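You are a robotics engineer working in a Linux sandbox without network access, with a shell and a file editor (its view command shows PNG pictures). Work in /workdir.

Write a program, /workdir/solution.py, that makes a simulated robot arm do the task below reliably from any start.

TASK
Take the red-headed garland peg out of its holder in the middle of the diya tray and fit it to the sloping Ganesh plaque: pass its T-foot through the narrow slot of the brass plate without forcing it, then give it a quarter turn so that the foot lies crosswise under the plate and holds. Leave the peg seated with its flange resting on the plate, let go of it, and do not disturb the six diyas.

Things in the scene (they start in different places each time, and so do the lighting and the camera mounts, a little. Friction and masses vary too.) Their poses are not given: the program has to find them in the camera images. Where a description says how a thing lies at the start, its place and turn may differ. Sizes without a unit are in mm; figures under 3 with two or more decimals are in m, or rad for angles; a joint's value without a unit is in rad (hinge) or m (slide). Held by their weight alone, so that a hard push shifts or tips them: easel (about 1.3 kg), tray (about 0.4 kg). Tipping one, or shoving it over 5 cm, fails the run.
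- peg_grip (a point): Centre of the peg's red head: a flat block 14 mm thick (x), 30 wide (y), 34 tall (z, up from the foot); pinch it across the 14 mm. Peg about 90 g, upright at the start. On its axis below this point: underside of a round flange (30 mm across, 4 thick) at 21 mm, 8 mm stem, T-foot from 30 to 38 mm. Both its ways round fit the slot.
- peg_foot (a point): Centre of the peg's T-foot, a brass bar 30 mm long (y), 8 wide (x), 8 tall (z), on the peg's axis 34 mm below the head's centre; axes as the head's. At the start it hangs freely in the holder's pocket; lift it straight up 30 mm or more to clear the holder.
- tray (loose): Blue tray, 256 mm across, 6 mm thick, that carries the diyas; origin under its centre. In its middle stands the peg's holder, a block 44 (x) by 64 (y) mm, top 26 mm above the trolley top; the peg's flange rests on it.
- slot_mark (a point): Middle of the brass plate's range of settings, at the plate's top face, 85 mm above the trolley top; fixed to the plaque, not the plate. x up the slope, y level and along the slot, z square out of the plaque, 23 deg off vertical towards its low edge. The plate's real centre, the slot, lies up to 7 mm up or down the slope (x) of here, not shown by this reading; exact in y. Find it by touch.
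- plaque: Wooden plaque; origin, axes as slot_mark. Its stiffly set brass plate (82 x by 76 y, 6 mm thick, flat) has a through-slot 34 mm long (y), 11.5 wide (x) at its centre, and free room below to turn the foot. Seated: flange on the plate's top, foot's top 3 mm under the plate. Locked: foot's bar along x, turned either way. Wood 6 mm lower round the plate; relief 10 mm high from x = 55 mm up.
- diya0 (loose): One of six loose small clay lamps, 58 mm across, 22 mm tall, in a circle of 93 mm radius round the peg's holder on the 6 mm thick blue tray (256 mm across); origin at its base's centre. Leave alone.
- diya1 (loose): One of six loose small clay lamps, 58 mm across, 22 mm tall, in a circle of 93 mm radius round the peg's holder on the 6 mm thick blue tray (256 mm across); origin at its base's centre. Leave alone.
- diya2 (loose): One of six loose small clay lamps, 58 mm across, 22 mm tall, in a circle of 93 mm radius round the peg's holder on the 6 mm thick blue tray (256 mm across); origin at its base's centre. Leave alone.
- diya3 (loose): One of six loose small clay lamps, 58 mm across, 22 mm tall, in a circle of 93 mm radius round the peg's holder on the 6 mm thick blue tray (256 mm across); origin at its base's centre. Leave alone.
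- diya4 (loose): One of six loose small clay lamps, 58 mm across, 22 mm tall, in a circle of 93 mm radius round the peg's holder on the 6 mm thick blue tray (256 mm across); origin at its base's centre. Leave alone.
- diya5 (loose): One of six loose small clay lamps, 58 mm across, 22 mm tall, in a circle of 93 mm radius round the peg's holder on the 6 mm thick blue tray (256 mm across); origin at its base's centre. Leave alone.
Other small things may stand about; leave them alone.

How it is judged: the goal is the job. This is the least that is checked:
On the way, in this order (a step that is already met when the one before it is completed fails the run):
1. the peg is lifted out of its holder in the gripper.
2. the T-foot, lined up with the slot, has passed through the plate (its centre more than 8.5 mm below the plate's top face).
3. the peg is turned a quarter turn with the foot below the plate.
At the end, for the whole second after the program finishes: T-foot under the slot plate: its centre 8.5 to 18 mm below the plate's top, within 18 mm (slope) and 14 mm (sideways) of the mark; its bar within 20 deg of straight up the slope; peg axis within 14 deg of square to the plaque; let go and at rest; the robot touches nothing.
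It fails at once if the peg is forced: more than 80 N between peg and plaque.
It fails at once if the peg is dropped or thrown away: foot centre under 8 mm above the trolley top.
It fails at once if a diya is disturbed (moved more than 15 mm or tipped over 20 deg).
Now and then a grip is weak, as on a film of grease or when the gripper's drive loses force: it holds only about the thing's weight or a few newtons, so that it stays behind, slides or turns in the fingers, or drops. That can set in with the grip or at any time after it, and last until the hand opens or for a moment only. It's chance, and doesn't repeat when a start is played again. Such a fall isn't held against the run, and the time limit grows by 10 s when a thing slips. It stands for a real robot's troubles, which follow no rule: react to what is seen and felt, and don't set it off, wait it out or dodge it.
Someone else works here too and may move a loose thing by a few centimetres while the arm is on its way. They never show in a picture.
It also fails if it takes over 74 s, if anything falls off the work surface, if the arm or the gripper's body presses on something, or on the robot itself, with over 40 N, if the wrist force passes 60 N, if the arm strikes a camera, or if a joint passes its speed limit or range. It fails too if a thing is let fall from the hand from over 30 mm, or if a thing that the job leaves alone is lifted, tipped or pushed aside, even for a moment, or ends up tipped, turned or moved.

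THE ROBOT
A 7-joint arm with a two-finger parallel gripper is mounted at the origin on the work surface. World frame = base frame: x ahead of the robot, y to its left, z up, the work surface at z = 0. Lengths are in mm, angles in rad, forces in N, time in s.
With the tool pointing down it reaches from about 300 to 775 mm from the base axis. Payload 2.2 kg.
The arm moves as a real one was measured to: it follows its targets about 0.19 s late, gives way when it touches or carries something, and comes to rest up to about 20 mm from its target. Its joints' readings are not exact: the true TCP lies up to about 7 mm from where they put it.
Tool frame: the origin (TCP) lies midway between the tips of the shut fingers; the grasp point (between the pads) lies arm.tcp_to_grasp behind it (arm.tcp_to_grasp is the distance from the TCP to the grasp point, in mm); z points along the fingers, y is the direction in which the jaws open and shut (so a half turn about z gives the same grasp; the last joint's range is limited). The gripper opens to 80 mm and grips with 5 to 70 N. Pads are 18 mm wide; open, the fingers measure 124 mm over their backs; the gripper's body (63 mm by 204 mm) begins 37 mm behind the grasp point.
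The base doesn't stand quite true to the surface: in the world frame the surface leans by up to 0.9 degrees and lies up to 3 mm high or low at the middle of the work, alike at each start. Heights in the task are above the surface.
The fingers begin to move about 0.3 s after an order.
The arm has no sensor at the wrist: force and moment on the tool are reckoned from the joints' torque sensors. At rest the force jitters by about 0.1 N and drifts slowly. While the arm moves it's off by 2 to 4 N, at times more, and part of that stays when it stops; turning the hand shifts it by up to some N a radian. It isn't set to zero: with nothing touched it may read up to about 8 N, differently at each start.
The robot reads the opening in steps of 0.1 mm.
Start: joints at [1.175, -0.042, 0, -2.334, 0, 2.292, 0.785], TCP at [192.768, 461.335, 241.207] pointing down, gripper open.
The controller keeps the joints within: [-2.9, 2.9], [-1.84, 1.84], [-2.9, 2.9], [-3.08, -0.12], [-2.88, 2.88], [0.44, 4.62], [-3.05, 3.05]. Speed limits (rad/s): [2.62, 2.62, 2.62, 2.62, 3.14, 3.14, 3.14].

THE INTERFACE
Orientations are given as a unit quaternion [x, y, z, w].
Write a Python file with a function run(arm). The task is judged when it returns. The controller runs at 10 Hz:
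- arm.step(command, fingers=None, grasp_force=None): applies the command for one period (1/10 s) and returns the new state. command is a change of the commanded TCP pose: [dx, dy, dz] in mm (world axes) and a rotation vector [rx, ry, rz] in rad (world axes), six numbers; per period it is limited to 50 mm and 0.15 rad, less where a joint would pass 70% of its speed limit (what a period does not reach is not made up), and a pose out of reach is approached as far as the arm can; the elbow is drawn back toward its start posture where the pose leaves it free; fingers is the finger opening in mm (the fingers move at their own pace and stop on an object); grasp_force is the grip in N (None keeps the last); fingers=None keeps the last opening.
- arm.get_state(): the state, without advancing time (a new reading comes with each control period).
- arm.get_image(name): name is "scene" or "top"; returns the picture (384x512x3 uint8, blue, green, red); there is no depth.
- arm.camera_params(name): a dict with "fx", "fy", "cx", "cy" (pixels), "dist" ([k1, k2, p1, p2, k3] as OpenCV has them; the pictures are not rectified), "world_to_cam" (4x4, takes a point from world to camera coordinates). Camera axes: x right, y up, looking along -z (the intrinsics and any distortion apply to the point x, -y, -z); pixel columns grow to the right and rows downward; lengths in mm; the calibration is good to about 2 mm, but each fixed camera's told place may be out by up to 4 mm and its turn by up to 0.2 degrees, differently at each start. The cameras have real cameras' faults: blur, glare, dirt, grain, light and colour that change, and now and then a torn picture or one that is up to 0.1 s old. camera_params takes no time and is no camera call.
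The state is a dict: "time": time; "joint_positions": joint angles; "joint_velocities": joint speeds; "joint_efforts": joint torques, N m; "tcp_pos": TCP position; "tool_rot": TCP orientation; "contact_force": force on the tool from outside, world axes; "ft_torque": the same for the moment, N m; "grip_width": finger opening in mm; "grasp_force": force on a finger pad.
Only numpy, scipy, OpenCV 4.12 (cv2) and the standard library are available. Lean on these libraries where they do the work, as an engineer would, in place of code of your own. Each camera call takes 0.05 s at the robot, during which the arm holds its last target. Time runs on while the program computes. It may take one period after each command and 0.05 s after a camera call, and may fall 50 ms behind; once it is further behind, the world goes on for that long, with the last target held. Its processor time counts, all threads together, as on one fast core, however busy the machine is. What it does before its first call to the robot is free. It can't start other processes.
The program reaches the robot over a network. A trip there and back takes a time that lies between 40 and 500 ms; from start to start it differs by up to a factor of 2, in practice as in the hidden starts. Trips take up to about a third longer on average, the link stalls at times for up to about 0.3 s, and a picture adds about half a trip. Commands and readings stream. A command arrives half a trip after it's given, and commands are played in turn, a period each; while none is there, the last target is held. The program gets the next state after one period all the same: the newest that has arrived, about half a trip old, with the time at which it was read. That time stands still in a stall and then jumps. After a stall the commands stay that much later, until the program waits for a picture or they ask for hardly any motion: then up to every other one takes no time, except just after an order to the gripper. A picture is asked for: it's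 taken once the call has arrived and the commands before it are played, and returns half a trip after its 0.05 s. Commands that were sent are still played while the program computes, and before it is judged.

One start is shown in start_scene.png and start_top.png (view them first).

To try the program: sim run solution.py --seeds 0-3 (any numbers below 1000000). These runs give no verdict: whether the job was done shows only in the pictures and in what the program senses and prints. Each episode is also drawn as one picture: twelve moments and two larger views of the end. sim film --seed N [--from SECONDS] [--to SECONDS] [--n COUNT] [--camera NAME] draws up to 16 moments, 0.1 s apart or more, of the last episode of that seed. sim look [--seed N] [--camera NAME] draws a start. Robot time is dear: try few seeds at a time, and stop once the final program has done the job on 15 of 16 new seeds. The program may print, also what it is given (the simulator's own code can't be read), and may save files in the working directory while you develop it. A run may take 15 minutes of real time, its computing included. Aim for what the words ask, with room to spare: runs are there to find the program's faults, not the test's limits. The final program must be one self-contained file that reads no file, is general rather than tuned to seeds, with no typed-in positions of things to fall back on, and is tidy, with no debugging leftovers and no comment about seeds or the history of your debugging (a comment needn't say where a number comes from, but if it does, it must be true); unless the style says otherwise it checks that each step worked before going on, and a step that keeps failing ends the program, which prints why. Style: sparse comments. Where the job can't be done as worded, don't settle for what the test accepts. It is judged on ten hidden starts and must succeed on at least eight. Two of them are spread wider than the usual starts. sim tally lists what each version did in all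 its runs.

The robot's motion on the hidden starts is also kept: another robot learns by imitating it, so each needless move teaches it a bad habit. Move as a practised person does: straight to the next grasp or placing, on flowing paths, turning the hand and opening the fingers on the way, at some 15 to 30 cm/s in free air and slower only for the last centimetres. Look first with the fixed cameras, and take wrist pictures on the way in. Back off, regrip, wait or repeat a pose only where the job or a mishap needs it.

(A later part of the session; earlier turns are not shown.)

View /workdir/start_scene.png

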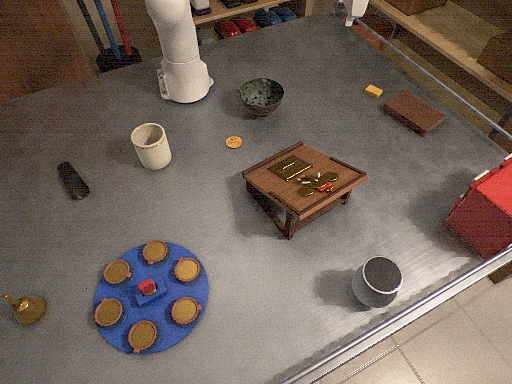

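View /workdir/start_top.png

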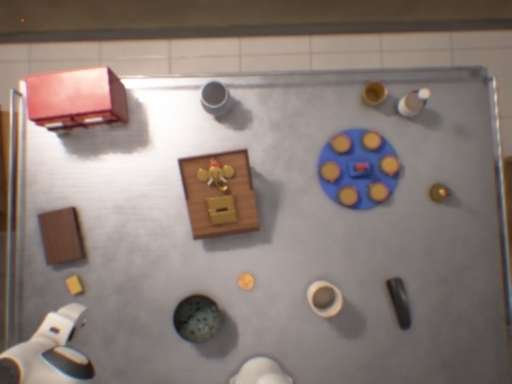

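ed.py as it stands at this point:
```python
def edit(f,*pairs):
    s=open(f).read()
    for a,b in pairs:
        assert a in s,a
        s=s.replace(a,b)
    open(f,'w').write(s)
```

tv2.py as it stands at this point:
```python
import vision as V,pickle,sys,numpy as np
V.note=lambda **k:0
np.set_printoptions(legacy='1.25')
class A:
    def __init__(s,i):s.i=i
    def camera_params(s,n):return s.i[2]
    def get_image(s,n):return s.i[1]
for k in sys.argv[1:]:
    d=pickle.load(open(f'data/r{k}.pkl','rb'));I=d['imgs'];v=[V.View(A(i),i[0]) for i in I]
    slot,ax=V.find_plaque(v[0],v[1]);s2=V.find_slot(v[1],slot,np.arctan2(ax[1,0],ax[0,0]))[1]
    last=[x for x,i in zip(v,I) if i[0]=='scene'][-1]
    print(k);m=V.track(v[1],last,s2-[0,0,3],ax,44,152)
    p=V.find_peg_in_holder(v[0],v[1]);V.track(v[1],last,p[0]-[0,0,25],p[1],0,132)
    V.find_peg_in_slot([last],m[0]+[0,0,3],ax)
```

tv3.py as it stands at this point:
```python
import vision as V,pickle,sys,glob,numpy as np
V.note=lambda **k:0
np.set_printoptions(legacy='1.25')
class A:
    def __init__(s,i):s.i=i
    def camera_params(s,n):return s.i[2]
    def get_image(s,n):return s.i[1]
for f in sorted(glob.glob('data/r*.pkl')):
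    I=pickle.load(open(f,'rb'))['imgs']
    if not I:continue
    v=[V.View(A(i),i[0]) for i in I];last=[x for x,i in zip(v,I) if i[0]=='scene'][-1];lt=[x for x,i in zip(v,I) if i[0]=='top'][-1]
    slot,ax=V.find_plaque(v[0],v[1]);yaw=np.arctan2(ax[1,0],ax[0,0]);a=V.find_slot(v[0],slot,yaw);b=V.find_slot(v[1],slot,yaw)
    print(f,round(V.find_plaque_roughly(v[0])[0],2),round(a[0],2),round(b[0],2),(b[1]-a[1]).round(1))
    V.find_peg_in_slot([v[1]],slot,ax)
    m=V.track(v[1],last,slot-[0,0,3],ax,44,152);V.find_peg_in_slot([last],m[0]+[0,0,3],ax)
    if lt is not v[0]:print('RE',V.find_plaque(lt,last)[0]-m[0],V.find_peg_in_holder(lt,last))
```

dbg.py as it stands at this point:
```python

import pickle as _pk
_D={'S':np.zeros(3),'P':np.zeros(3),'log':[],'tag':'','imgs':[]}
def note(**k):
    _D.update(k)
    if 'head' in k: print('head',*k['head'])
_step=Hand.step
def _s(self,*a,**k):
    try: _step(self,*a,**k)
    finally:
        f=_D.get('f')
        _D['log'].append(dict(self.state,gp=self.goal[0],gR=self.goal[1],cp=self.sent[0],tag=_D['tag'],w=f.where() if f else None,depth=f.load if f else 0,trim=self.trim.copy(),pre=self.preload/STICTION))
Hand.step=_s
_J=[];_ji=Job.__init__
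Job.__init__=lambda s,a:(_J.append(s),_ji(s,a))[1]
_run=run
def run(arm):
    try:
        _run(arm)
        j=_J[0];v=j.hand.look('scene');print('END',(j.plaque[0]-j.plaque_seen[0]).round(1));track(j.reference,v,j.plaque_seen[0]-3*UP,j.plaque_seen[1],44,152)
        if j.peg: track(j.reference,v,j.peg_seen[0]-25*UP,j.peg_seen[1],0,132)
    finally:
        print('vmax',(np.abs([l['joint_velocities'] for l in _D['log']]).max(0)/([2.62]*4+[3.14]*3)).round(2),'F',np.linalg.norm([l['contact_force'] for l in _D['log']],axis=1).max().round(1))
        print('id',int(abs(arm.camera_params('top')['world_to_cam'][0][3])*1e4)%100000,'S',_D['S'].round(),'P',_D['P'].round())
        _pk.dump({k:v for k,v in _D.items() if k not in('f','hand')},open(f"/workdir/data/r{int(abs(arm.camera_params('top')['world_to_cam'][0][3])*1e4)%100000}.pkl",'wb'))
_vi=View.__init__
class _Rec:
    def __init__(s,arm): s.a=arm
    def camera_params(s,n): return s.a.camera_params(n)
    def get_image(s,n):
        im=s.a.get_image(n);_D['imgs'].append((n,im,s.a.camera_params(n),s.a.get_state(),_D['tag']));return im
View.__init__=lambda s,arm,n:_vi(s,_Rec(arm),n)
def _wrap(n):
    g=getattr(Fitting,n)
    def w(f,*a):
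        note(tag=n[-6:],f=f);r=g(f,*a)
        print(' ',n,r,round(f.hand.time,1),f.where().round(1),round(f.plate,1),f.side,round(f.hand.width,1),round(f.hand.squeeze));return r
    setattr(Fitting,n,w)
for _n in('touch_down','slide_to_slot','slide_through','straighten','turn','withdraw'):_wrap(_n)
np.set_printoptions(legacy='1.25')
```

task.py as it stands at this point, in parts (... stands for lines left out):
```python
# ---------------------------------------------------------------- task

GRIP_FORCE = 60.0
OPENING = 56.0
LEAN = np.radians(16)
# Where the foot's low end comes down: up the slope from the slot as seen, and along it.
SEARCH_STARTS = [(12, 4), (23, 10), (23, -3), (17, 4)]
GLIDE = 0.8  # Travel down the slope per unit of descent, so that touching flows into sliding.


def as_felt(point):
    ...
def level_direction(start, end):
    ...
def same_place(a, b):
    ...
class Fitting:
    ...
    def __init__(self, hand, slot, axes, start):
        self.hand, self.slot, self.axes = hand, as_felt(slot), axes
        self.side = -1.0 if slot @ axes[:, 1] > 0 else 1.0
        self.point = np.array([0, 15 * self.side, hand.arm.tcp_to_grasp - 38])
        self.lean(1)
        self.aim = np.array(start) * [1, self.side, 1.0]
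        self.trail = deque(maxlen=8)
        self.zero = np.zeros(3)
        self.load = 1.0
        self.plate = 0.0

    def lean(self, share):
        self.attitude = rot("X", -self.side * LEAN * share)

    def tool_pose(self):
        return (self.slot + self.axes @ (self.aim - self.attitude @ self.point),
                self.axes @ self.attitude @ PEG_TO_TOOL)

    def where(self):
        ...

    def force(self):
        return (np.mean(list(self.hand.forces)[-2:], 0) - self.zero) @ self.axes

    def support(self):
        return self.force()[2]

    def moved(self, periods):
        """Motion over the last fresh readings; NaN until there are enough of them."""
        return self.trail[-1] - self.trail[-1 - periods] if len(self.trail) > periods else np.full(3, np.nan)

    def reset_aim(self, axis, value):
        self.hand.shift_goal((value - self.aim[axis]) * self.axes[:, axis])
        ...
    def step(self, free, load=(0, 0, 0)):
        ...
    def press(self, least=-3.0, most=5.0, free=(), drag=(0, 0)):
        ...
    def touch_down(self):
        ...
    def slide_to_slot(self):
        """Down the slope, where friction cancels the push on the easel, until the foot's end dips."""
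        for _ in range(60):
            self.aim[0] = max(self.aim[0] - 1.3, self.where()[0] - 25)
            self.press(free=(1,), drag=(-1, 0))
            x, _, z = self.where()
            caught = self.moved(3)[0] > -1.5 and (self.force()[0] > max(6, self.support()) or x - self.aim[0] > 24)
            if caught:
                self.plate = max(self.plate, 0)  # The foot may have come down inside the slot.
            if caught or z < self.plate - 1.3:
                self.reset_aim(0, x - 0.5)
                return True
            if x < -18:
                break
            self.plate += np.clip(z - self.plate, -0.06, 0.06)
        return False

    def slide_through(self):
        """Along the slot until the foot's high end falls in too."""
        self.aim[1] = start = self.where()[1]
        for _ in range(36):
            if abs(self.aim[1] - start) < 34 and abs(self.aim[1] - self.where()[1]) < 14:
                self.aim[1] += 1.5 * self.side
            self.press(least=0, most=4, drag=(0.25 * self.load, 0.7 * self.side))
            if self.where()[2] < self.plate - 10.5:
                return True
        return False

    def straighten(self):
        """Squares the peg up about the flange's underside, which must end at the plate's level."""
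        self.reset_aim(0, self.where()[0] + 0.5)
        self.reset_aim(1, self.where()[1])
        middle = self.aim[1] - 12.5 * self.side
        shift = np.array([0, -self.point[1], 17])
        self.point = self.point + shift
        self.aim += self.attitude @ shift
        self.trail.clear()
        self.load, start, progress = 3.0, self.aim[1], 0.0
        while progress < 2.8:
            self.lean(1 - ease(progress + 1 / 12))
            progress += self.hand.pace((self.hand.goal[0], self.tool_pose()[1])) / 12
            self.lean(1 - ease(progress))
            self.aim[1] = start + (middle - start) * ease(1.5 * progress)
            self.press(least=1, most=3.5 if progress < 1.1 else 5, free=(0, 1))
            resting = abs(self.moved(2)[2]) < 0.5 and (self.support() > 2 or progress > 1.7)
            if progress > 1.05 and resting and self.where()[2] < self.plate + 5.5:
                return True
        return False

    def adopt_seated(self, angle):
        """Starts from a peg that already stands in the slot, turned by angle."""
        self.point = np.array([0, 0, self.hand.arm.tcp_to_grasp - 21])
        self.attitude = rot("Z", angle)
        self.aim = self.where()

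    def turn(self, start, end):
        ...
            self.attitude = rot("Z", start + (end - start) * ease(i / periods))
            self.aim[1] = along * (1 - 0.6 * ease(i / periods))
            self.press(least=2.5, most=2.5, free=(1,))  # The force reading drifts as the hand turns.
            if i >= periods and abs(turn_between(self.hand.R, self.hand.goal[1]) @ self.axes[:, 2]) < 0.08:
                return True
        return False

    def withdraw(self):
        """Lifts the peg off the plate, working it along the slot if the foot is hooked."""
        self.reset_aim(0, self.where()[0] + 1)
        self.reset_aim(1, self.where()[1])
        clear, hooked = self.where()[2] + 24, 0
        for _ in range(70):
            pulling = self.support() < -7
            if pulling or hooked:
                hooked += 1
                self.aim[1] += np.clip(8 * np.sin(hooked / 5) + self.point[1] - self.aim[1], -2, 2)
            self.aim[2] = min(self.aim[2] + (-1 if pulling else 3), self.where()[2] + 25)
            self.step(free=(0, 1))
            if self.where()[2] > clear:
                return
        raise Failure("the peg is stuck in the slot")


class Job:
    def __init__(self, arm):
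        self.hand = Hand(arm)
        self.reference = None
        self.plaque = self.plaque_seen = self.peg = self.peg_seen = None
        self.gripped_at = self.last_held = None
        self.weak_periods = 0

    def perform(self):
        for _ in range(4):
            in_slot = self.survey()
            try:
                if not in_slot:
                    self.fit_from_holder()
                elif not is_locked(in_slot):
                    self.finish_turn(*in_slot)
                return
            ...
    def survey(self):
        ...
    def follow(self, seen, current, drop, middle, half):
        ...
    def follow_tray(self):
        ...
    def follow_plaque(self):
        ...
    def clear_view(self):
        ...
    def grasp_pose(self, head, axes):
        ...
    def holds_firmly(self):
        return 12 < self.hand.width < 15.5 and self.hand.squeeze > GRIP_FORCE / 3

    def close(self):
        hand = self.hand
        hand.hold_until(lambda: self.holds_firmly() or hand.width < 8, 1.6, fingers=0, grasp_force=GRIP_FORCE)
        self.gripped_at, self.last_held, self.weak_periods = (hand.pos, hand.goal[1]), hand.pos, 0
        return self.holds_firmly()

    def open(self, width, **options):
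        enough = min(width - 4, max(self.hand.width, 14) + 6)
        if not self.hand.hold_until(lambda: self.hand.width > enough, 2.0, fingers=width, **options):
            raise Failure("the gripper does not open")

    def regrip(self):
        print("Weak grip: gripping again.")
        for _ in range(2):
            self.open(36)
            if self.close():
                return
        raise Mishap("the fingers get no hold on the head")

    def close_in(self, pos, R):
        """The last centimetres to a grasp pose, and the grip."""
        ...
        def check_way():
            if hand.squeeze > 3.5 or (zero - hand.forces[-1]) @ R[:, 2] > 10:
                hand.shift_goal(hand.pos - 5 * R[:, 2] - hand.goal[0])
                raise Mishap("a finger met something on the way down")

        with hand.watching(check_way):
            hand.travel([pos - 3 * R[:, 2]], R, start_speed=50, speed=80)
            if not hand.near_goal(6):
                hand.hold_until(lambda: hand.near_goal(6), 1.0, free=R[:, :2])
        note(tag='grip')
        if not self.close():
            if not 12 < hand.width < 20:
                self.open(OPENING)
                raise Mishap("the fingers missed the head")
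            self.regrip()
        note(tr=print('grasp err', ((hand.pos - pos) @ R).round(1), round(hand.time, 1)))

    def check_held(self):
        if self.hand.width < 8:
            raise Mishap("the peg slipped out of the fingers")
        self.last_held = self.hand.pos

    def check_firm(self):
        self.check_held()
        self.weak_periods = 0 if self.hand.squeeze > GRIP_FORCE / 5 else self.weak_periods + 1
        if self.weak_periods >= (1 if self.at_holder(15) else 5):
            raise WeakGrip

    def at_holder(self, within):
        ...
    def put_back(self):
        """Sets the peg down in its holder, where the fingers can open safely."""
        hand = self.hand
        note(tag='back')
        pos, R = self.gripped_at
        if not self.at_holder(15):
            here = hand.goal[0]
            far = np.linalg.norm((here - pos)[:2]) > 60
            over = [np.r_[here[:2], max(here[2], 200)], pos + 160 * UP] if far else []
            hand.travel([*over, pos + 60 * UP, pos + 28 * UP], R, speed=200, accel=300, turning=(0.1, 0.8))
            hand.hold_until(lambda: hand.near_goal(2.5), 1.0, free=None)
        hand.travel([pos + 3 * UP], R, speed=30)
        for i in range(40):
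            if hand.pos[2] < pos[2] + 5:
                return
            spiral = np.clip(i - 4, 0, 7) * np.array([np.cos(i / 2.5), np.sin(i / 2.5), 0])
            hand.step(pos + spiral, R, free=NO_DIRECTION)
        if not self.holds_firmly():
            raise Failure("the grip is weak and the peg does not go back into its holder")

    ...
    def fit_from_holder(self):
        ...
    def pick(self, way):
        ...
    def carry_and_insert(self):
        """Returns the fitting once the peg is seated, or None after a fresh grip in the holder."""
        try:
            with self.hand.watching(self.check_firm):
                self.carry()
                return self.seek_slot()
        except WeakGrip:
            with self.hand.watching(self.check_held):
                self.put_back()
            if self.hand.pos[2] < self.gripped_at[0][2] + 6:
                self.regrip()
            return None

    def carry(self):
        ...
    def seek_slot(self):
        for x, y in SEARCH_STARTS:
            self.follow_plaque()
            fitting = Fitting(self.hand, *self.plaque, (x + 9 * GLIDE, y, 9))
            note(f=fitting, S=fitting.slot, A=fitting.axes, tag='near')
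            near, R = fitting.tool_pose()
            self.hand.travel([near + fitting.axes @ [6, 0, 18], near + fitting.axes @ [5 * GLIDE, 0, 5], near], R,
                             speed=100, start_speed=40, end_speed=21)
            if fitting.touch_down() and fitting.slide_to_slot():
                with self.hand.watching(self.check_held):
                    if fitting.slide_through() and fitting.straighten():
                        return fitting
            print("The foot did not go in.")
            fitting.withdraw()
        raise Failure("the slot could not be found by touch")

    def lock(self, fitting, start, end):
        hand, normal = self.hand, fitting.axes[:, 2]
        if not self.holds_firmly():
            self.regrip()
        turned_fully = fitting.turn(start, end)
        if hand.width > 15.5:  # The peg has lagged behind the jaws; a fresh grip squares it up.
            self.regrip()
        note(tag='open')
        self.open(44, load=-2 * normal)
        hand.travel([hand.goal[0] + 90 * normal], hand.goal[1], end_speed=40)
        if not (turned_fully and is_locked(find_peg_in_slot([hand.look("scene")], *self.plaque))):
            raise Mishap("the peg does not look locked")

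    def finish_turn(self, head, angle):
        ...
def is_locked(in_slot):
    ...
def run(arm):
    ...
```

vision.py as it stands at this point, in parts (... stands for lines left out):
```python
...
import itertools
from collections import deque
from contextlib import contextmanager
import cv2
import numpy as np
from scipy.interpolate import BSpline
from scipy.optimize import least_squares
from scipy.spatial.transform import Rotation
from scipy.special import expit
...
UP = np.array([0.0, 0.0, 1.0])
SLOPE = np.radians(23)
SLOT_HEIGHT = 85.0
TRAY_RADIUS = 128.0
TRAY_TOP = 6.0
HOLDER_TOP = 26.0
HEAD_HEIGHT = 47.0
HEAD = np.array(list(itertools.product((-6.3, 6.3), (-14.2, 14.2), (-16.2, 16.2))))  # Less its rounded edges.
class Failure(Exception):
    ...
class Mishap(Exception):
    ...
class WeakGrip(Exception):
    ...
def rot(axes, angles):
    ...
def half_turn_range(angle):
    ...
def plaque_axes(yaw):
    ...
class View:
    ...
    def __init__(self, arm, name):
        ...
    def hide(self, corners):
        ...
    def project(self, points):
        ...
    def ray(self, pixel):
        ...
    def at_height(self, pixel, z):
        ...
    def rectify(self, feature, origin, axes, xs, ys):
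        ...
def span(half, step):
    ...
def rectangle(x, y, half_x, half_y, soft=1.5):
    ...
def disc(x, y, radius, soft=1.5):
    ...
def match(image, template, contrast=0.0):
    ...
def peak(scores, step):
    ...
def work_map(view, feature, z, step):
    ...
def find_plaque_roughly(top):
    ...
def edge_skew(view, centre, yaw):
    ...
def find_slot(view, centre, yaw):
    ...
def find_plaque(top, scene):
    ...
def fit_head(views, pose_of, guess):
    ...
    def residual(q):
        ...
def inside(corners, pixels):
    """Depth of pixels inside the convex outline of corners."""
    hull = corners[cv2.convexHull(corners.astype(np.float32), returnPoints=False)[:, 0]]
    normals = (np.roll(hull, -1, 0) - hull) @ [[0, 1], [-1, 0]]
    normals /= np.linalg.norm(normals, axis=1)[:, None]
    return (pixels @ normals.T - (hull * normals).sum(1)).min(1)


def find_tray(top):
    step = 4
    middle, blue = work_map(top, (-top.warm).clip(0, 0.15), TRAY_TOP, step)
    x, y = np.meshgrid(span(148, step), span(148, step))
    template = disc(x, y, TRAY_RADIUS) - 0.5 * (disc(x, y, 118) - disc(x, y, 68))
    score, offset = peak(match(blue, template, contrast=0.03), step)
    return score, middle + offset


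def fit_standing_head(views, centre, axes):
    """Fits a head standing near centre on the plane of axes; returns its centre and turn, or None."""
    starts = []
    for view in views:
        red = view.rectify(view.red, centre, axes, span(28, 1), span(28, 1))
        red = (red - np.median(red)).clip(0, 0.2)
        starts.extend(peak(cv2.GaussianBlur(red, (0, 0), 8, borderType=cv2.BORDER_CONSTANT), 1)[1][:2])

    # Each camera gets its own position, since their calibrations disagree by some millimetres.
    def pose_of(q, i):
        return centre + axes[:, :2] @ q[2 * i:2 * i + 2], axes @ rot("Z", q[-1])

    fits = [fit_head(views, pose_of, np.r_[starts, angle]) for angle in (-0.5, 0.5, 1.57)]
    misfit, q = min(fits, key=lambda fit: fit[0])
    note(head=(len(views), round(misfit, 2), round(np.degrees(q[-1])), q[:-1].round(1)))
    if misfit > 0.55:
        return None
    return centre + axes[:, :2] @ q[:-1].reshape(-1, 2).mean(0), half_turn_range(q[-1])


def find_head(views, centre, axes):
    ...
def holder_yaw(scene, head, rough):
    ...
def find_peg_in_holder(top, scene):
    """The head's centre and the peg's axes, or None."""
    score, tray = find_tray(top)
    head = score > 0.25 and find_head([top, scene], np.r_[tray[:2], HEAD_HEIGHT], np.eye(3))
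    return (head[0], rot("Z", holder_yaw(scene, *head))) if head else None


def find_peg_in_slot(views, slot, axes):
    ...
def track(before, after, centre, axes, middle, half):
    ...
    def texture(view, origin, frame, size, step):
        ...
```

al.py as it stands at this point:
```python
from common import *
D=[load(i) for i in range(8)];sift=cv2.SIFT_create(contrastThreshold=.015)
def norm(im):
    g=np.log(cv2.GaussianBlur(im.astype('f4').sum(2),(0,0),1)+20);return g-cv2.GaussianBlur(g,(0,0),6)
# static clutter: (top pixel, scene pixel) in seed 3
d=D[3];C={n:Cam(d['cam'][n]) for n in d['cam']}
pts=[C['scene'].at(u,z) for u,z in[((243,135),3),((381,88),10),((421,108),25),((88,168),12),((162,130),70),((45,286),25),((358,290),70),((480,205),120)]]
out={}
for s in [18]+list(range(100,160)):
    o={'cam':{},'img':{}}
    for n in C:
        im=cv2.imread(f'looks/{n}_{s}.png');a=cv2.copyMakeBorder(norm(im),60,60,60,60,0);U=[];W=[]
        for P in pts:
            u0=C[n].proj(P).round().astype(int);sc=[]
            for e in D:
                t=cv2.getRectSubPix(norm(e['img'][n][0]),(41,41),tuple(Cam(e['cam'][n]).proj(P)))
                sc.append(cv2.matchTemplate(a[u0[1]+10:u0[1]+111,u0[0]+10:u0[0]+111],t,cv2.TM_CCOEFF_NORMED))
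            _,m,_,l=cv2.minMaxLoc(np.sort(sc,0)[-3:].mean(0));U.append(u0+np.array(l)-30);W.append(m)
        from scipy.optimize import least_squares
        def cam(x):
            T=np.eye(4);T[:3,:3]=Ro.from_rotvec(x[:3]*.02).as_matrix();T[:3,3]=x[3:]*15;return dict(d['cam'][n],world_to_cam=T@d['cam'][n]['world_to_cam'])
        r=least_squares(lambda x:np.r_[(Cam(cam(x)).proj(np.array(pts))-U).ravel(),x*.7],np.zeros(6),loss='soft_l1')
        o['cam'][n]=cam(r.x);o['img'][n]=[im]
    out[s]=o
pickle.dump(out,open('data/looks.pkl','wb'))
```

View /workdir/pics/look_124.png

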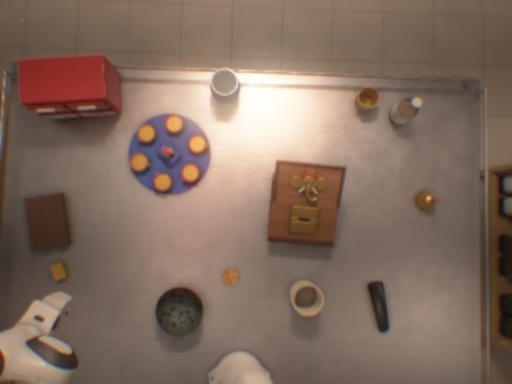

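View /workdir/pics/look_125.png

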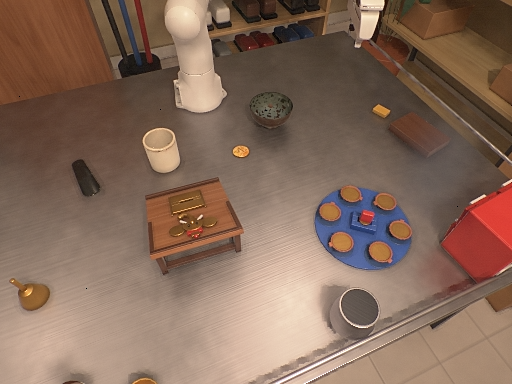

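```bash
cd /workdir && sed -i "s/^        print('vmax'/        if _D['log']: print('vmax'/" dbg.py && cat vision.py motion.py task.py dbg.py > dev.py; sim run dev.py --seeds 213 | grep ' id '; python3 - <<'E'
import vision as V,pickle,numpy as np,cv2,glob,os
V.note=lambda **k:print(k)
f=max(glob.glob('data/r*.pkl'),key=os.path.getmtime);d=pickle.load(open(f,'rb'))
class A:
    def __init__(s,e):s.e=e
    def camera_params(s,n):return s.e[2]
    def get_image(s,n):return s.e[1]
top,sc=[V.View(A(e),e[0]) for e in d['imgs'][:2]]
s,t=V.find_tray(top);print(f,s,t,top.project(t))
m,b=V.work_map(top,(-top.warm).clip(0,.15),6,4)
im=np.hstack([d['imgs'][0][1],d['imgs'][1][1]]);b=cv2.resize(cv2.cvtColor((b*1700).astype('u1'),cv2.COLOR_GRAY2BGR),(246,384))
cv2.imwrite('z0.png',np.hstack([im,b]))
E
```

View /workdir/z0.png

```text
    id 82115 S [ 481. -177.   91.] P [0. 0. 0.]
data/r82115.pkl 0.7049558758735657 [832. -64.   6.] [[269.01124014 105.74182326]]
```

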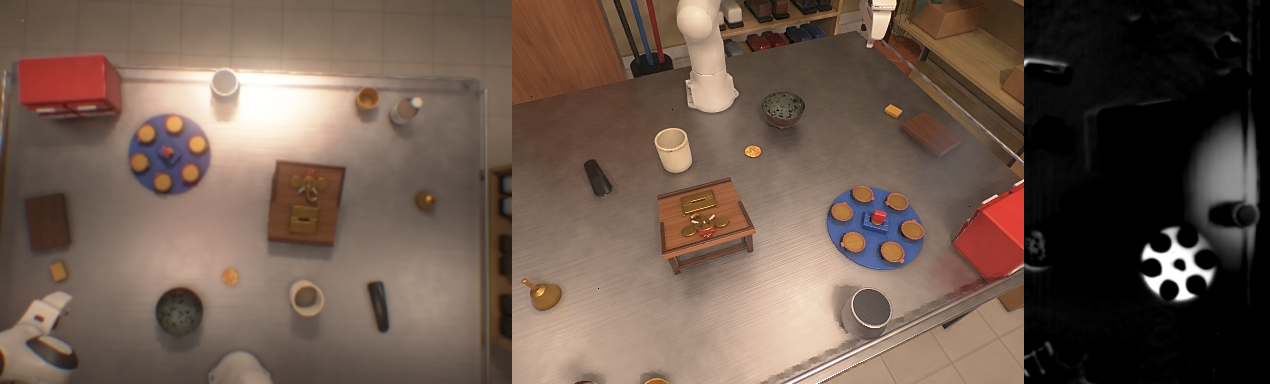

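```bash
cd /workdir && sim film --seed 215 --from 14.5 --to 14.7 --n 1 --camera scene; python3 - <<'E'
import cv2,numpy as np,glob,os
a=cv2.imread('pics/film_69_215.png')
big=cv2.resize(a[835:925,950:1050],None,fx=7,fy=7,interpolation=cv2.INTER_CUBIC)
p=cv2.imread(max(glob.glob('pics/part_*_215.png'),key=os.path.getmtime));print(p.shape)
p=cv2.resize(p[:,:p.shape[0]*4//3],(600,450),interpolation=cv2.INTER_CUBIC)
b2=cv2.resize(p[160:250,350:450],None,fx=7,fy=7,interpolation=cv2.INTER_CUBIC)
T=[cv2.resize(a[225*(i//4)+75:225*(i//4)+125,300*(i%4)+175:300*(i%4)+225],(175,175),interpolation=cv2.INTER_CUBIC) for i in range(4,12)]
cv2.imwrite('z0.png',cv2.convertScaleAbs(np.vstack([np.hstack([big,b2]),np.hstack(T)]),alpha=1.5))
E
```

View /workdir/z0.png

```text
picture: /workdir/pics/part_2_215.png
(450, 1200, 3)
```

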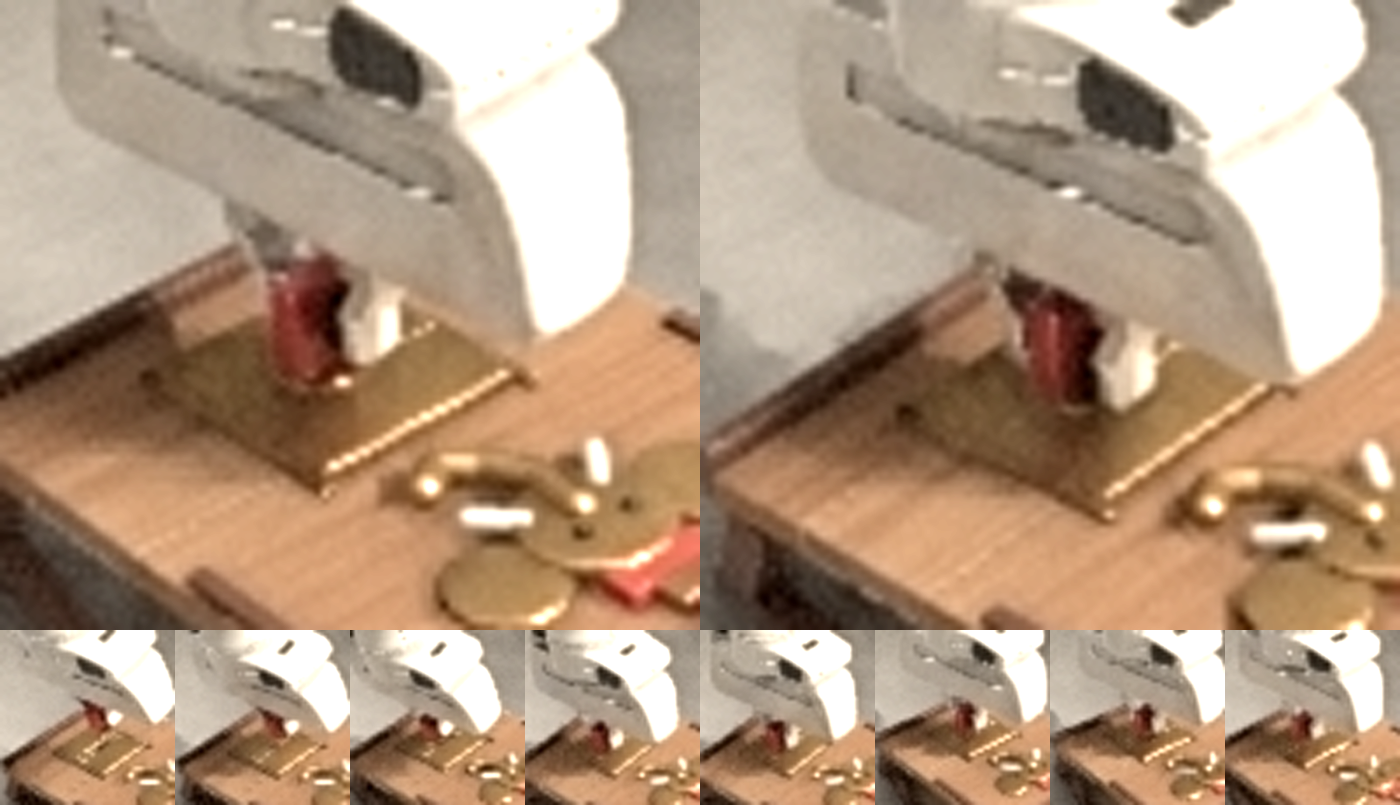

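```bash
cd /workdir && python3 - <<'E'
import pickle,glob,os,numpy as np
from scipy.spatial.transform import Rotation as Ro
np.set_printoptions(linewidth=220,formatter={'float':lambda x:f'{x:5.2f}'})
for f in sorted(glob.glob('data/r*.pkl'),key=os.path.getmtime):
    L=[l for l in pickle.load(open(f,'rb'))['log'] if l['tag']=='turn'][:22]
    if L:
        m=np.array([Ro.from_quat(l['tool_rot']).as_matrix()[:,2]@l['ft_torque'] for l in L]);print(f[5:-4].ljust(7),m-m[0])
E
```

```text
r56522  [ 0.00  0.05 -0.00 -0.11 -0.22 -0.20 -0.13 -0.32 -0.33 -0.42 -0.14 -0.23 -0.19 -0.33 -0.44 -0.17 -0.12 -0.42 -0.30 -0.09]
r44487  [ 0.00  0.01  0.02  0.05  0.05  0.07  0.01  0.08  0.00  0.06  0.02  0.06  0.07  0.03 -0.06 -0.04 -0.07 -0.06 -0.11 -0.09]
r55481  [ 0.00  0.02  0.02  0.01  0.18  0.02 -0.05 -0.03 -0.17 -0.05 -0.12 -0.26 -0.16 -0.08 -0.02 -0.39 -0.41 -0.29 -0.33 -0.36]
r65594  [ 0.00  0.05  0.05  0.10  0.20  0.18  0.24  0.40  0.35  0.42  0.42  0.66  0.56  0.56  0.54  0.61  0.58  0.39  0.56  0.67  0.54]
r54986  [ 0.00 -0.00  0.01 -0.01 -0.11 -0.14 -0.18 -0.18 -0.21 -0.28 -0.43 -0.53 -0.44 -0.66 -0.61 -0.55 -0.70 -0.65 -0.66]
r36802  [ 0.00  0.07 -0.07 -0.20 -0.02 -0.09 -0.09 -0.19 -0.19 -0.06  0.14  0.20  0.35  0.32  0.65  0.79  0.47  0.82  0.66  0.60]
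r75489  [ 0.00 -0.01 -0.01 -0.14 -0.17  0.06 -0.31 -0.39 -0.61 -0.53 -0.66 -0.65 -0.46 -0.35 -0.66 -0.55 -0.75 -0.76 -0.93 -0.87]
r94325  [ 0.00  0.01  0.01  0.12  0.14  0.27  0.18  0.20  0.20  0.28  0.52  0.48  0.32  0.27  0.76  0.60  0.67  0.85  0.90  0.72]
r97366  [ 0.00 -0.00  0.03 -0.06  0.02  0.30  0.09  0.07  0.25  0.23  0.22  0.25  0.27  0.29  0.37  0.33  0.59  0.61  0.78  0.78]
r61580  [ 0.00 -0.02 -0.05  0.00 -0.01 -0.20 -0.17 -0.16 -0.20 -0.25 -0.18 -0.27 -0.22 -0.22 -0.20 -0.33 -0.37 -0.26 -0.25]
r77766  [ 0.00 -0.00 -0.03 -0.04 -0.05 -0.01 -0.04  0.07 -0.02  0.08 -0.01  0.05  0.06  0.14  0.03  0.20  0.25  0.18  0.31  0.36  0.42]
r72015  [ 0.00 -0.03 -0.04 -0.24 -0.36  0.02 -0.46 -0.56 -0.40 -0.47 -0.54 -0.64 -0.57 -0.75 -0.32 -0.59 -0.66 -0.55 -0.66 -0.55]
r45814  [ 0.00 -0.01  0.10  0.16  0.15  0.31  0.17  0.35  0.50  0.66  0.64  0.70  0.66  0.45  0.81  0.64  0.81  0.83  0.90]
r26132  [ 0.00 -0.05 -0.05 -0.13 -0.02 -0.02  0.02 -0.19 -0.19 -0.25 -0.06 -0.11  0.00  0.06  0.16  0.21  0.21  0.31  0.23]
r32742  [ 0.00  0.05  0.00  0.02  0.03 -0.02  0.01  0.07  0.02 -0.03  0.00  0.09  0.16  0.02  0.04  0.21  0.21  0.19  0.20  0.17]
r50772  [ 0.00  0.01 -0.03 -0.06 -0.11 -0.04 -0.01 -0.07  0.05  0.14  0.08  0.06  0.03  0.13  0.00  0.07  0.16 -0.11  0.04  0.01  0.02  0.04]
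r62378  [ 0.00 -0.00  0.01 -0.03 -0.02  0.16  0.11 -0.12 -0.00  0.24  0.02 -0.08  0.24  0.14  0.50  0.52  0.54  0.64  0.66  0.75]
r10213  [ 0.00  0.08 -0.14 -0.09  0.14 -0.01 -0.20 -0.55 -0.36 -0.54 -0.55 -0.32 -0.46 -0.29 -0.53 -0.40 -0.26 -0.46 -0.58]
r1757   [ 0.00  0.01  0.09  0.06 -0.22 -0.14 -0.18 -0.23 -0.37 -0.32 -0.47 -0.31 -0.59 -0.32 -0.05 -0.24 -0.25 -0.10 -0.11]
r1565   [ 0.00  0.05  0.10  0.23  0.25  0.14  0.10  0.16  0.09  0.36  0.73  0.87  0.87  1.15  1.26  1.48  1.59  1.41  1.44  1.40  1.43]
r61957  [ 0.00 -0.01 -0.02  0.11  0.05 -0.09 -0.01 -0.16 -0.01 -0.05 -0.00 -0.21 -0.14 -0.24 -0.43 -0.43 -0.34 -0.46 -0.37 -0.38]
r78987  [ 0.00 -0.08 -0.12 -0.19 -0.01  0.07  0.02  0.05 -0.09 -0.20 -0.13 -0.15 -0.23 -0.29 -0.33 -0.37 -0.38 -0.48 -0.32]
r31312  [ 0.00 -0.03 -0.03 -0.00 -0.15 -0.07 -0.05  0.21  0.27  0.17  0.05  0.14 -0.05  0.12  0.19  0.47  0.26  0.46  0.53  0.40]
r15324  [ 0.00 -0.02 -0.02 -0.03 -0.06 -0.07 -0.01 -0.05 -0.07 -0.06  0.05  0.02  0.04  0.06  0.04  0.05  0.04  0.00 -0.04]
r8084   [ 0.00  0.01  0.01  0.07  0.06  0.02  0.03  0.07  0.10  0.14  0.12  0.16  0.12  0.16  0.25  0.30  0.36  0.38  0.41  0.39]
r46528  [ 0.00  0.01  0.05  0.10  0.15  0.25  0.40  0.41  0.34  0.27  0.21  0.17  0.00  0.18 -0.07 -0.01  0.02 -0.08 -0.02]
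r93897  [ 0.00  0.02  0.02  0.07  0.09  0.18  0.15  0.13  0.20  0.19  0.00  0.25  0.15  0.17  0.02  0.11  0.04  0.05  0.04]
r26906  [ 0.00  0.07  0.07  0.26  0.24  0.15  0.09  0.12  0.16  0.49  0.59  0.48  0.36  0.67  0.60  0.65  0.76  0.70  0.70  0.67  0.64]
r71191  [ 0.00 -0.03  0.21  0.09  0.17  0.20  0.44  0.42  0.37  0.46  0.51  0.48  0.46  0.32  0.44  0.30  0.64  0.86  0.96  1.19  1.27  1.46]
r34857  [ 0.00 -0.01 -0.01 -0.01 -0.08 -0.02 -0.09 -0.05 -0.08 -0.14 -0.13 -0.17 -0.28 -0.16 -0.25 -0.19 -0.24 -0.29 -0.28 -0.23 -0.27]
```

```bash
cd /workdir && cp task.py task_v1.py && cp vision.py vision_v1.py && python3 - <<'E'
from ed import edit
s=open('task.py').read()
old_withdraw=s[s.index('    def withdraw(self):'):s.index('\n\nclass Job')]
edit('task.py',
("GRIP_FORCE = 60.0\n","GRIP_FORCE = 60.0\nFIRM = 0.8 * GRIP_FORCE\n"),
('''    def lean(self, share):
''','''    def lean(self, share):
        self.leaning = share
'''),
('''    def moved(self, periods):''','''    def slack(self):
        """How far the peg may slide into the fingers before its flange meets their tips."""
        return 0.0 if self.hand.squeeze > FIRM else 4.5

    def moved(self, periods):'''),
("z < self.plate - 1.3:","z < self.plate - 1.3 - self.slack():"),
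("self.plate - 10.5:","self.plate - 10.5 - self.slack():"),
('''        middle = self.aim[1] - 12.5 * self.side
        shift = np.array([0, -self.point[1], 17])
''','''        leaning = self.leaning
        middle = self.aim[1] - 12.5 * self.side * leaning
        shift = self.flange - self.point
'''),
("        self.point = self.point + shift\n","        self.point = self.flange\n"),
("self.lean(1 - ease(progress + 1 / 12))","self.lean(leaning * (1 - ease(progress + 1 / 12)))"),
("self.lean(1 - ease(progress))","self.lean(leaning * (1 - ease(progress)))"),
("        self.point = np.array([0, 15 * self.side, hand.arm.tcp_to_grasp - 38])\n",
 "        self.flange = np.array([0, 0, hand.arm.tcp_to_grasp - 21])\n        self.point = self.flange + [0, 15 * self.side, -17]\n"),
("        self.point = np.array([0, 0, self.hand.arm.tcp_to_grasp - 21])\n","        self.point = self.flange\n"),
("        self.aim = self.where()\n","        self.aim = self.where()\n        self.plate = self.aim[2]\n"),
(old_withdraw,'''    def withdraw(self):
        """Lifts the peg gently off the plate; false if the foot is hooked underneath."""
        self.reset_aim(0, self.where()[0] + 1)
        self.reset_aim(1, self.where()[1])
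        self.trail.clear()
        clear = self.where()[2] + 24
        for _ in range(30):
            pulling = self.support() < -5
            if pulling and self.moved(3)[2] < 1:
                break
            if not pulling:
                self.aim[2] = min(self.aim[2] + 2.5, self.where()[2] + 25)
            self.step(free=(0, 1))
            if self.where()[2] > clear:
                return True
        self.reset_aim(2, self.where()[2])
        self.plate = self.aim[2] + (14 if self.leaning else -3)
        return False

    def insert(self):
        """True with the peg seated, false with it lifted clear of the plate again."""
        if self.touch_down() and self.slide_to_slot() and self.slide_through() and self.straighten():
            return True
        if self.withdraw():
            return False
        if not self.straighten():  # A foot that hooks has passed through after all.
            raise Failure("the peg is stuck in the slot")
        return True
'''),
("        self.weak_periods = 0\n\n","        self.weak_periods = 0\n        self.may_have_slipped = False\n\n"),
("self.hand.squeeze > GRIP_FORCE / 3","self.hand.squeeze > FIRM"),
("        self.gripped_at, self.last_held, self.weak_periods = (hand.pos, hand.goal[1]), hand.pos, 0\n",
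 "        self.gripped_at, self.last_held = (hand.pos, hand.goal[1]), hand.pos\n        self.weak_periods, self.may_have_slipped = 0, False\n"),
('''    def regrip(self):
        print("Weak grip: gripping again.")
        for _ in range(2):
            self.open(36)
''','''    def regrip(self, rise=0.0):
        print("Poor grip: gripping again.")
        pos, R = self.hand.goal
        for _ in range(2):
            self.open(36)
            self.hand.step(pos - rise * R[:, 2], R, free=NO_DIRECTION)
'''),
('''        self.last_held = self.hand.pos

''','''        self.last_held = self.hand.pos
        self.may_have_slipped |= self.hand.squeeze < FIRM

'''),
("        if self.weak_periods >= (1 if self.at_holder(15) else 5):","        if self.weak_periods >= 5 or (self.hand.squeeze < FIRM and self.at_holder(15)):"),
('''                self.carry()
                return self.seek_slot()
''','''                self.carry()
'''),
('''                self.regrip()
            return None
''','''                self.regrip()
            return None
        with self.hand.watching(self.check_held):
            return self.seek_slot()
'''),
('''            if fitting.touch_down() and fitting.slide_to_slot():
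                with self.hand.watching(self.check_held):
                    if fitting.slide_through() and fitting.straighten():
                        return fitting
            print("The foot did not go in.")
            fitting.withdraw()
''','''            with self.hand.watching(self.check_held):
                if fitting.insert():
                    return fitting
            print("The foot did not go in.")
'''),
('''        with self.hand.watching(self.check_held):
            return self.seek_slot()
''',''),
('''                self.carry()
''','''                self.carry()
                return self.seek_slot()
'''),
('''        if not self.holds_firmly():
            self.regrip()
        turned''','''        sunk = fitting.plate - fitting.where()[2]
        if self.may_have_slipped or sunk < -3.5:  # Let go, the peg settles squarely on its flange.
            self.regrip(rise=np.clip(sunk, 0, 6) + 3 * self.may_have_slipped)
            fitting.adopt_seated(start)
        turned'''),
)
s=open('vision.py').read()
edit('vision.py',
(s[s.index('def find_tray'):s.index('\n\ndef fit_standing')],'''def find_tray(view):
    step = 4
    middle, blue = work_map(view, (-view.warm).clip(0, 0.15), TRAY_TOP + 6, step)
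    x, y = np.meshgrid(span(148, step), span(148, step))
    found = []
    for yaw in range(0, 60, 12):
        diyas = sum(disc(x - 93 * np.cos(a), y - 93 * np.sin(a), 29) for a in np.radians(range(yaw, 360, 60)))
        found.append(peak(match(blue, disc(x, y, TRAY_RADIUS) - diyas, contrast=0.03), step))
    score, offset = max(found, key=lambda f: f[0])
    return score, middle + offset
'''),
('''    score, tray = find_tray(top)
    head = score > 0.25 and find_head([top, scene], np.r_[tray[:2], HEAD_HEIGHT], np.eye(3))
    return (head[0], rot("Z", holder_yaw(scene, *head))) if head else None
''','''    for view in (top, scene):
        score, tray = find_tray(view)
        head = score > 0.25 and find_head([top, scene], np.r_[tray[:2], HEAD_HEIGHT], np.eye(3))
        if head:
            return head[0], rot("Z", holder_yaw(scene, *head))
    return None
'''))
E
cat > tv2.py <<'E'
import vision as V,pickle,numpy as np,cv2,glob,sys
V.note=lambda **k:0
class A:
    def __init__(s,im,p):s.im,s.p=im,p
    def camera_params(s,n):return s.p
    def get_image(s,n):return s.im
C={}
for s,d in pickle.load(open('data/looks.pkl','rb')).items():C[s]=[(d['img'][n][0],d['cam'][n]) for n in('top','scene')]
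for f in glob.glob('data/r*.pkl'):
    I=pickle.load(open(f,'rb')).get('imgs')
    if I and I[0][0]=='top':C[f[5:-4]]=[(e[1],e[2]) for e in I[:2]]
rng=np.random.default_rng(0)
def aug(im):
    x=(im/255.)**2.2;t=rng.uniform(-.35,.35);yy,xx=np.mgrid[:384,:512]
    g=1+rng.uniform(0,1.5)*np.exp(-((xx-rng.uniform(120,400))**2+(yy-rng.uniform(80,280))**2)/2/50**2)
    return ((x*np.exp([-t,rng.uniform(-.08,.08),t])*rng.uniform(.5,1.5)*g[...,None]).clip(0,1)**(1/2.2)*255).astype('u1')
def mk(c,f=lambda i:i):return [V.View(A(f(i),p),n) for (i,p),n in zip(c,('top','scene'))]
T=[];bad=n=0
for k,c in C.items():
    v=mk(c);pl,pg=V.find_plaque(*v),V.find_peg_in_holder(*v);a,b=V.find_tray(v[0]),V.find_tray(v[1]);sw=V.find_plaque(*v[::-1])
    if not(pl and pg):print(k,'MISS');continue
    T.append((a[0],b[0],np.linalg.norm(a[1]-pg[0]*[1,1,0]-[0,0,12]),np.linalg.norm(b[1]-a[1]),np.linalg.norm(sw[0]-pl[0]) if sw else -1))
    for r in range(3):
        w=mk(c,aug);p2,g2=V.find_plaque(*w),V.find_peg_in_holder(*w);n+=1
        e=[np.linalg.norm(x[0]-y[0]).round() if x else 999 for x,y in((p2,pl),(g2,pg))]
        if max(e)>7:bad+=1;print(k,r,e)
print(len(C),bad,n);print(np.percentile(T,[0,5,50,95,100],axis=0).round(2))
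E
python3 tv2.py
```

```text
18 0 [999, np.float64(0.0)]
18 1 [999, np.float64(0.0)]
18 2 [999, np.float64(0.0)]
r62378 0 [999, np.float64(0.0)]
r62378 2 [999, np.float64(0.0)]
92 5 276
[[ 6.2000e-01  4.7000e-01  2.8000e-01  0.0000e+00 -1.0000e+00]
 [ 8.0000e-01  5.7000e-01  1.0000e+00  4.0000e+00 -1.0000e+00]
 [ 8.6000e-01  7.9000e-01  3.7600e+00  5.6600e+00  1.9000e-01]
 [ 8.9000e-01  8.5000e-01  7.8600e+00  1.4160e+01  7.8300e+00]
 [ 9.1000e-01  8.7000e-01  1.8860e+01  4.6443e+02  4.5701e+02]]
```

```bash
cd /workdir && sed '/^T=\[\]/,$d' tv2.py > tv3.py && cat >> tv3.py <<'E'
R=[]
for k,c in C.items():
    v=mk(c);pl=V.find_plaque(*v)
    r,yaw,ce=V.find_plaque_roughly(v[1])
    for _ in range(6):yaw+=1.2*V.edge_skew(v[1],ce,yaw)
    s,ce=V.find_slot(v[1],ce,yaw)
    e=np.linalg.norm(ce-pl[0]);dy=np.degrees(V.Rotation.from_matrix(V.plaque_axes(yaw)@pl[1].T).magnitude())
    R.append((r,s,V.find_slot(v[0],ce,yaw)[0],e,dy))
    if e>15 or dy>5 or k in(18,'r62378'):print(k,np.round(R[-1],2))
R=np.array(R);print(np.percentile(R[(R[:,3]<15)&(R[:,4]<5)],[0,10,50],axis=0).round(2))
E
python3 tv3.py
```

```text
18 [0.38 0.95 0.91 1.28 0.4 ]
109 [2.5000e-01 2.7000e-01 4.0000e-02 3.6903e+02 1.6560e+02]
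114 [ 0.34  0.63  0.84 15.92  2.08]
122 [ 0.2   0.34  0.8  21.09  0.03]
123 [  0.15   0.24   0.34 125.62  11.2 ]
132 [2.0000e-01 4.8000e-01 1.9000e-01 2.2004e+02 1.7335e+02]
137 [4.3000e-01 5.0000e-01 3.0000e-01 4.0499e+02 1.7086e+02]
139 [ 0.45  0.46  0.58 18.45 75.39]
142 [1.300e-01 2.700e-01 2.600e-01 7.799e+02 9.090e+00]
145 [ 0.34  0.48  0.63 12.67 29.01]
146 [ 0.33  0.36  0.6  20.89 81.04]
150 [  0.21   0.44   0.23 142.38 110.1 ]
r93897 [2.1000e-01 5.0000e-01 1.9000e-01 4.5701e+02 1.6508e+02]
r45814 [1.400e-01 3.200e-01 2.400e-01 8.725e+01 8.000e-02]
r62378 [0.37 0.94 0.85 1.07 0.01]
r26906 [1.4000e-01 2.9000e-01 2.9000e-01 7.6702e+02 8.6200e+00]
r61957 [3.0000e-01 3.8000e-01 2.2000e-01 8.0769e+02 9.3280e+01]
r78987 [  0.21   0.45   0.27 159.11 110.97]
r8084 [ 0.35  0.26  0.32 45.38 67.87]
r32742 [2.2000e-01 3.6000e-01 4.2000e-01 5.7065e+02 1.0540e+01]
r72015 [2.7000e-01 4.3000e-01 3.8000e-01 5.3803e+02 9.1670e+01]
[[0.17 0.49 0.77 0.48 0.  ]
 [0.23 0.58 0.88 1.29 0.11]
 [0.46 0.69 1.01 3.07 0.49]]
```

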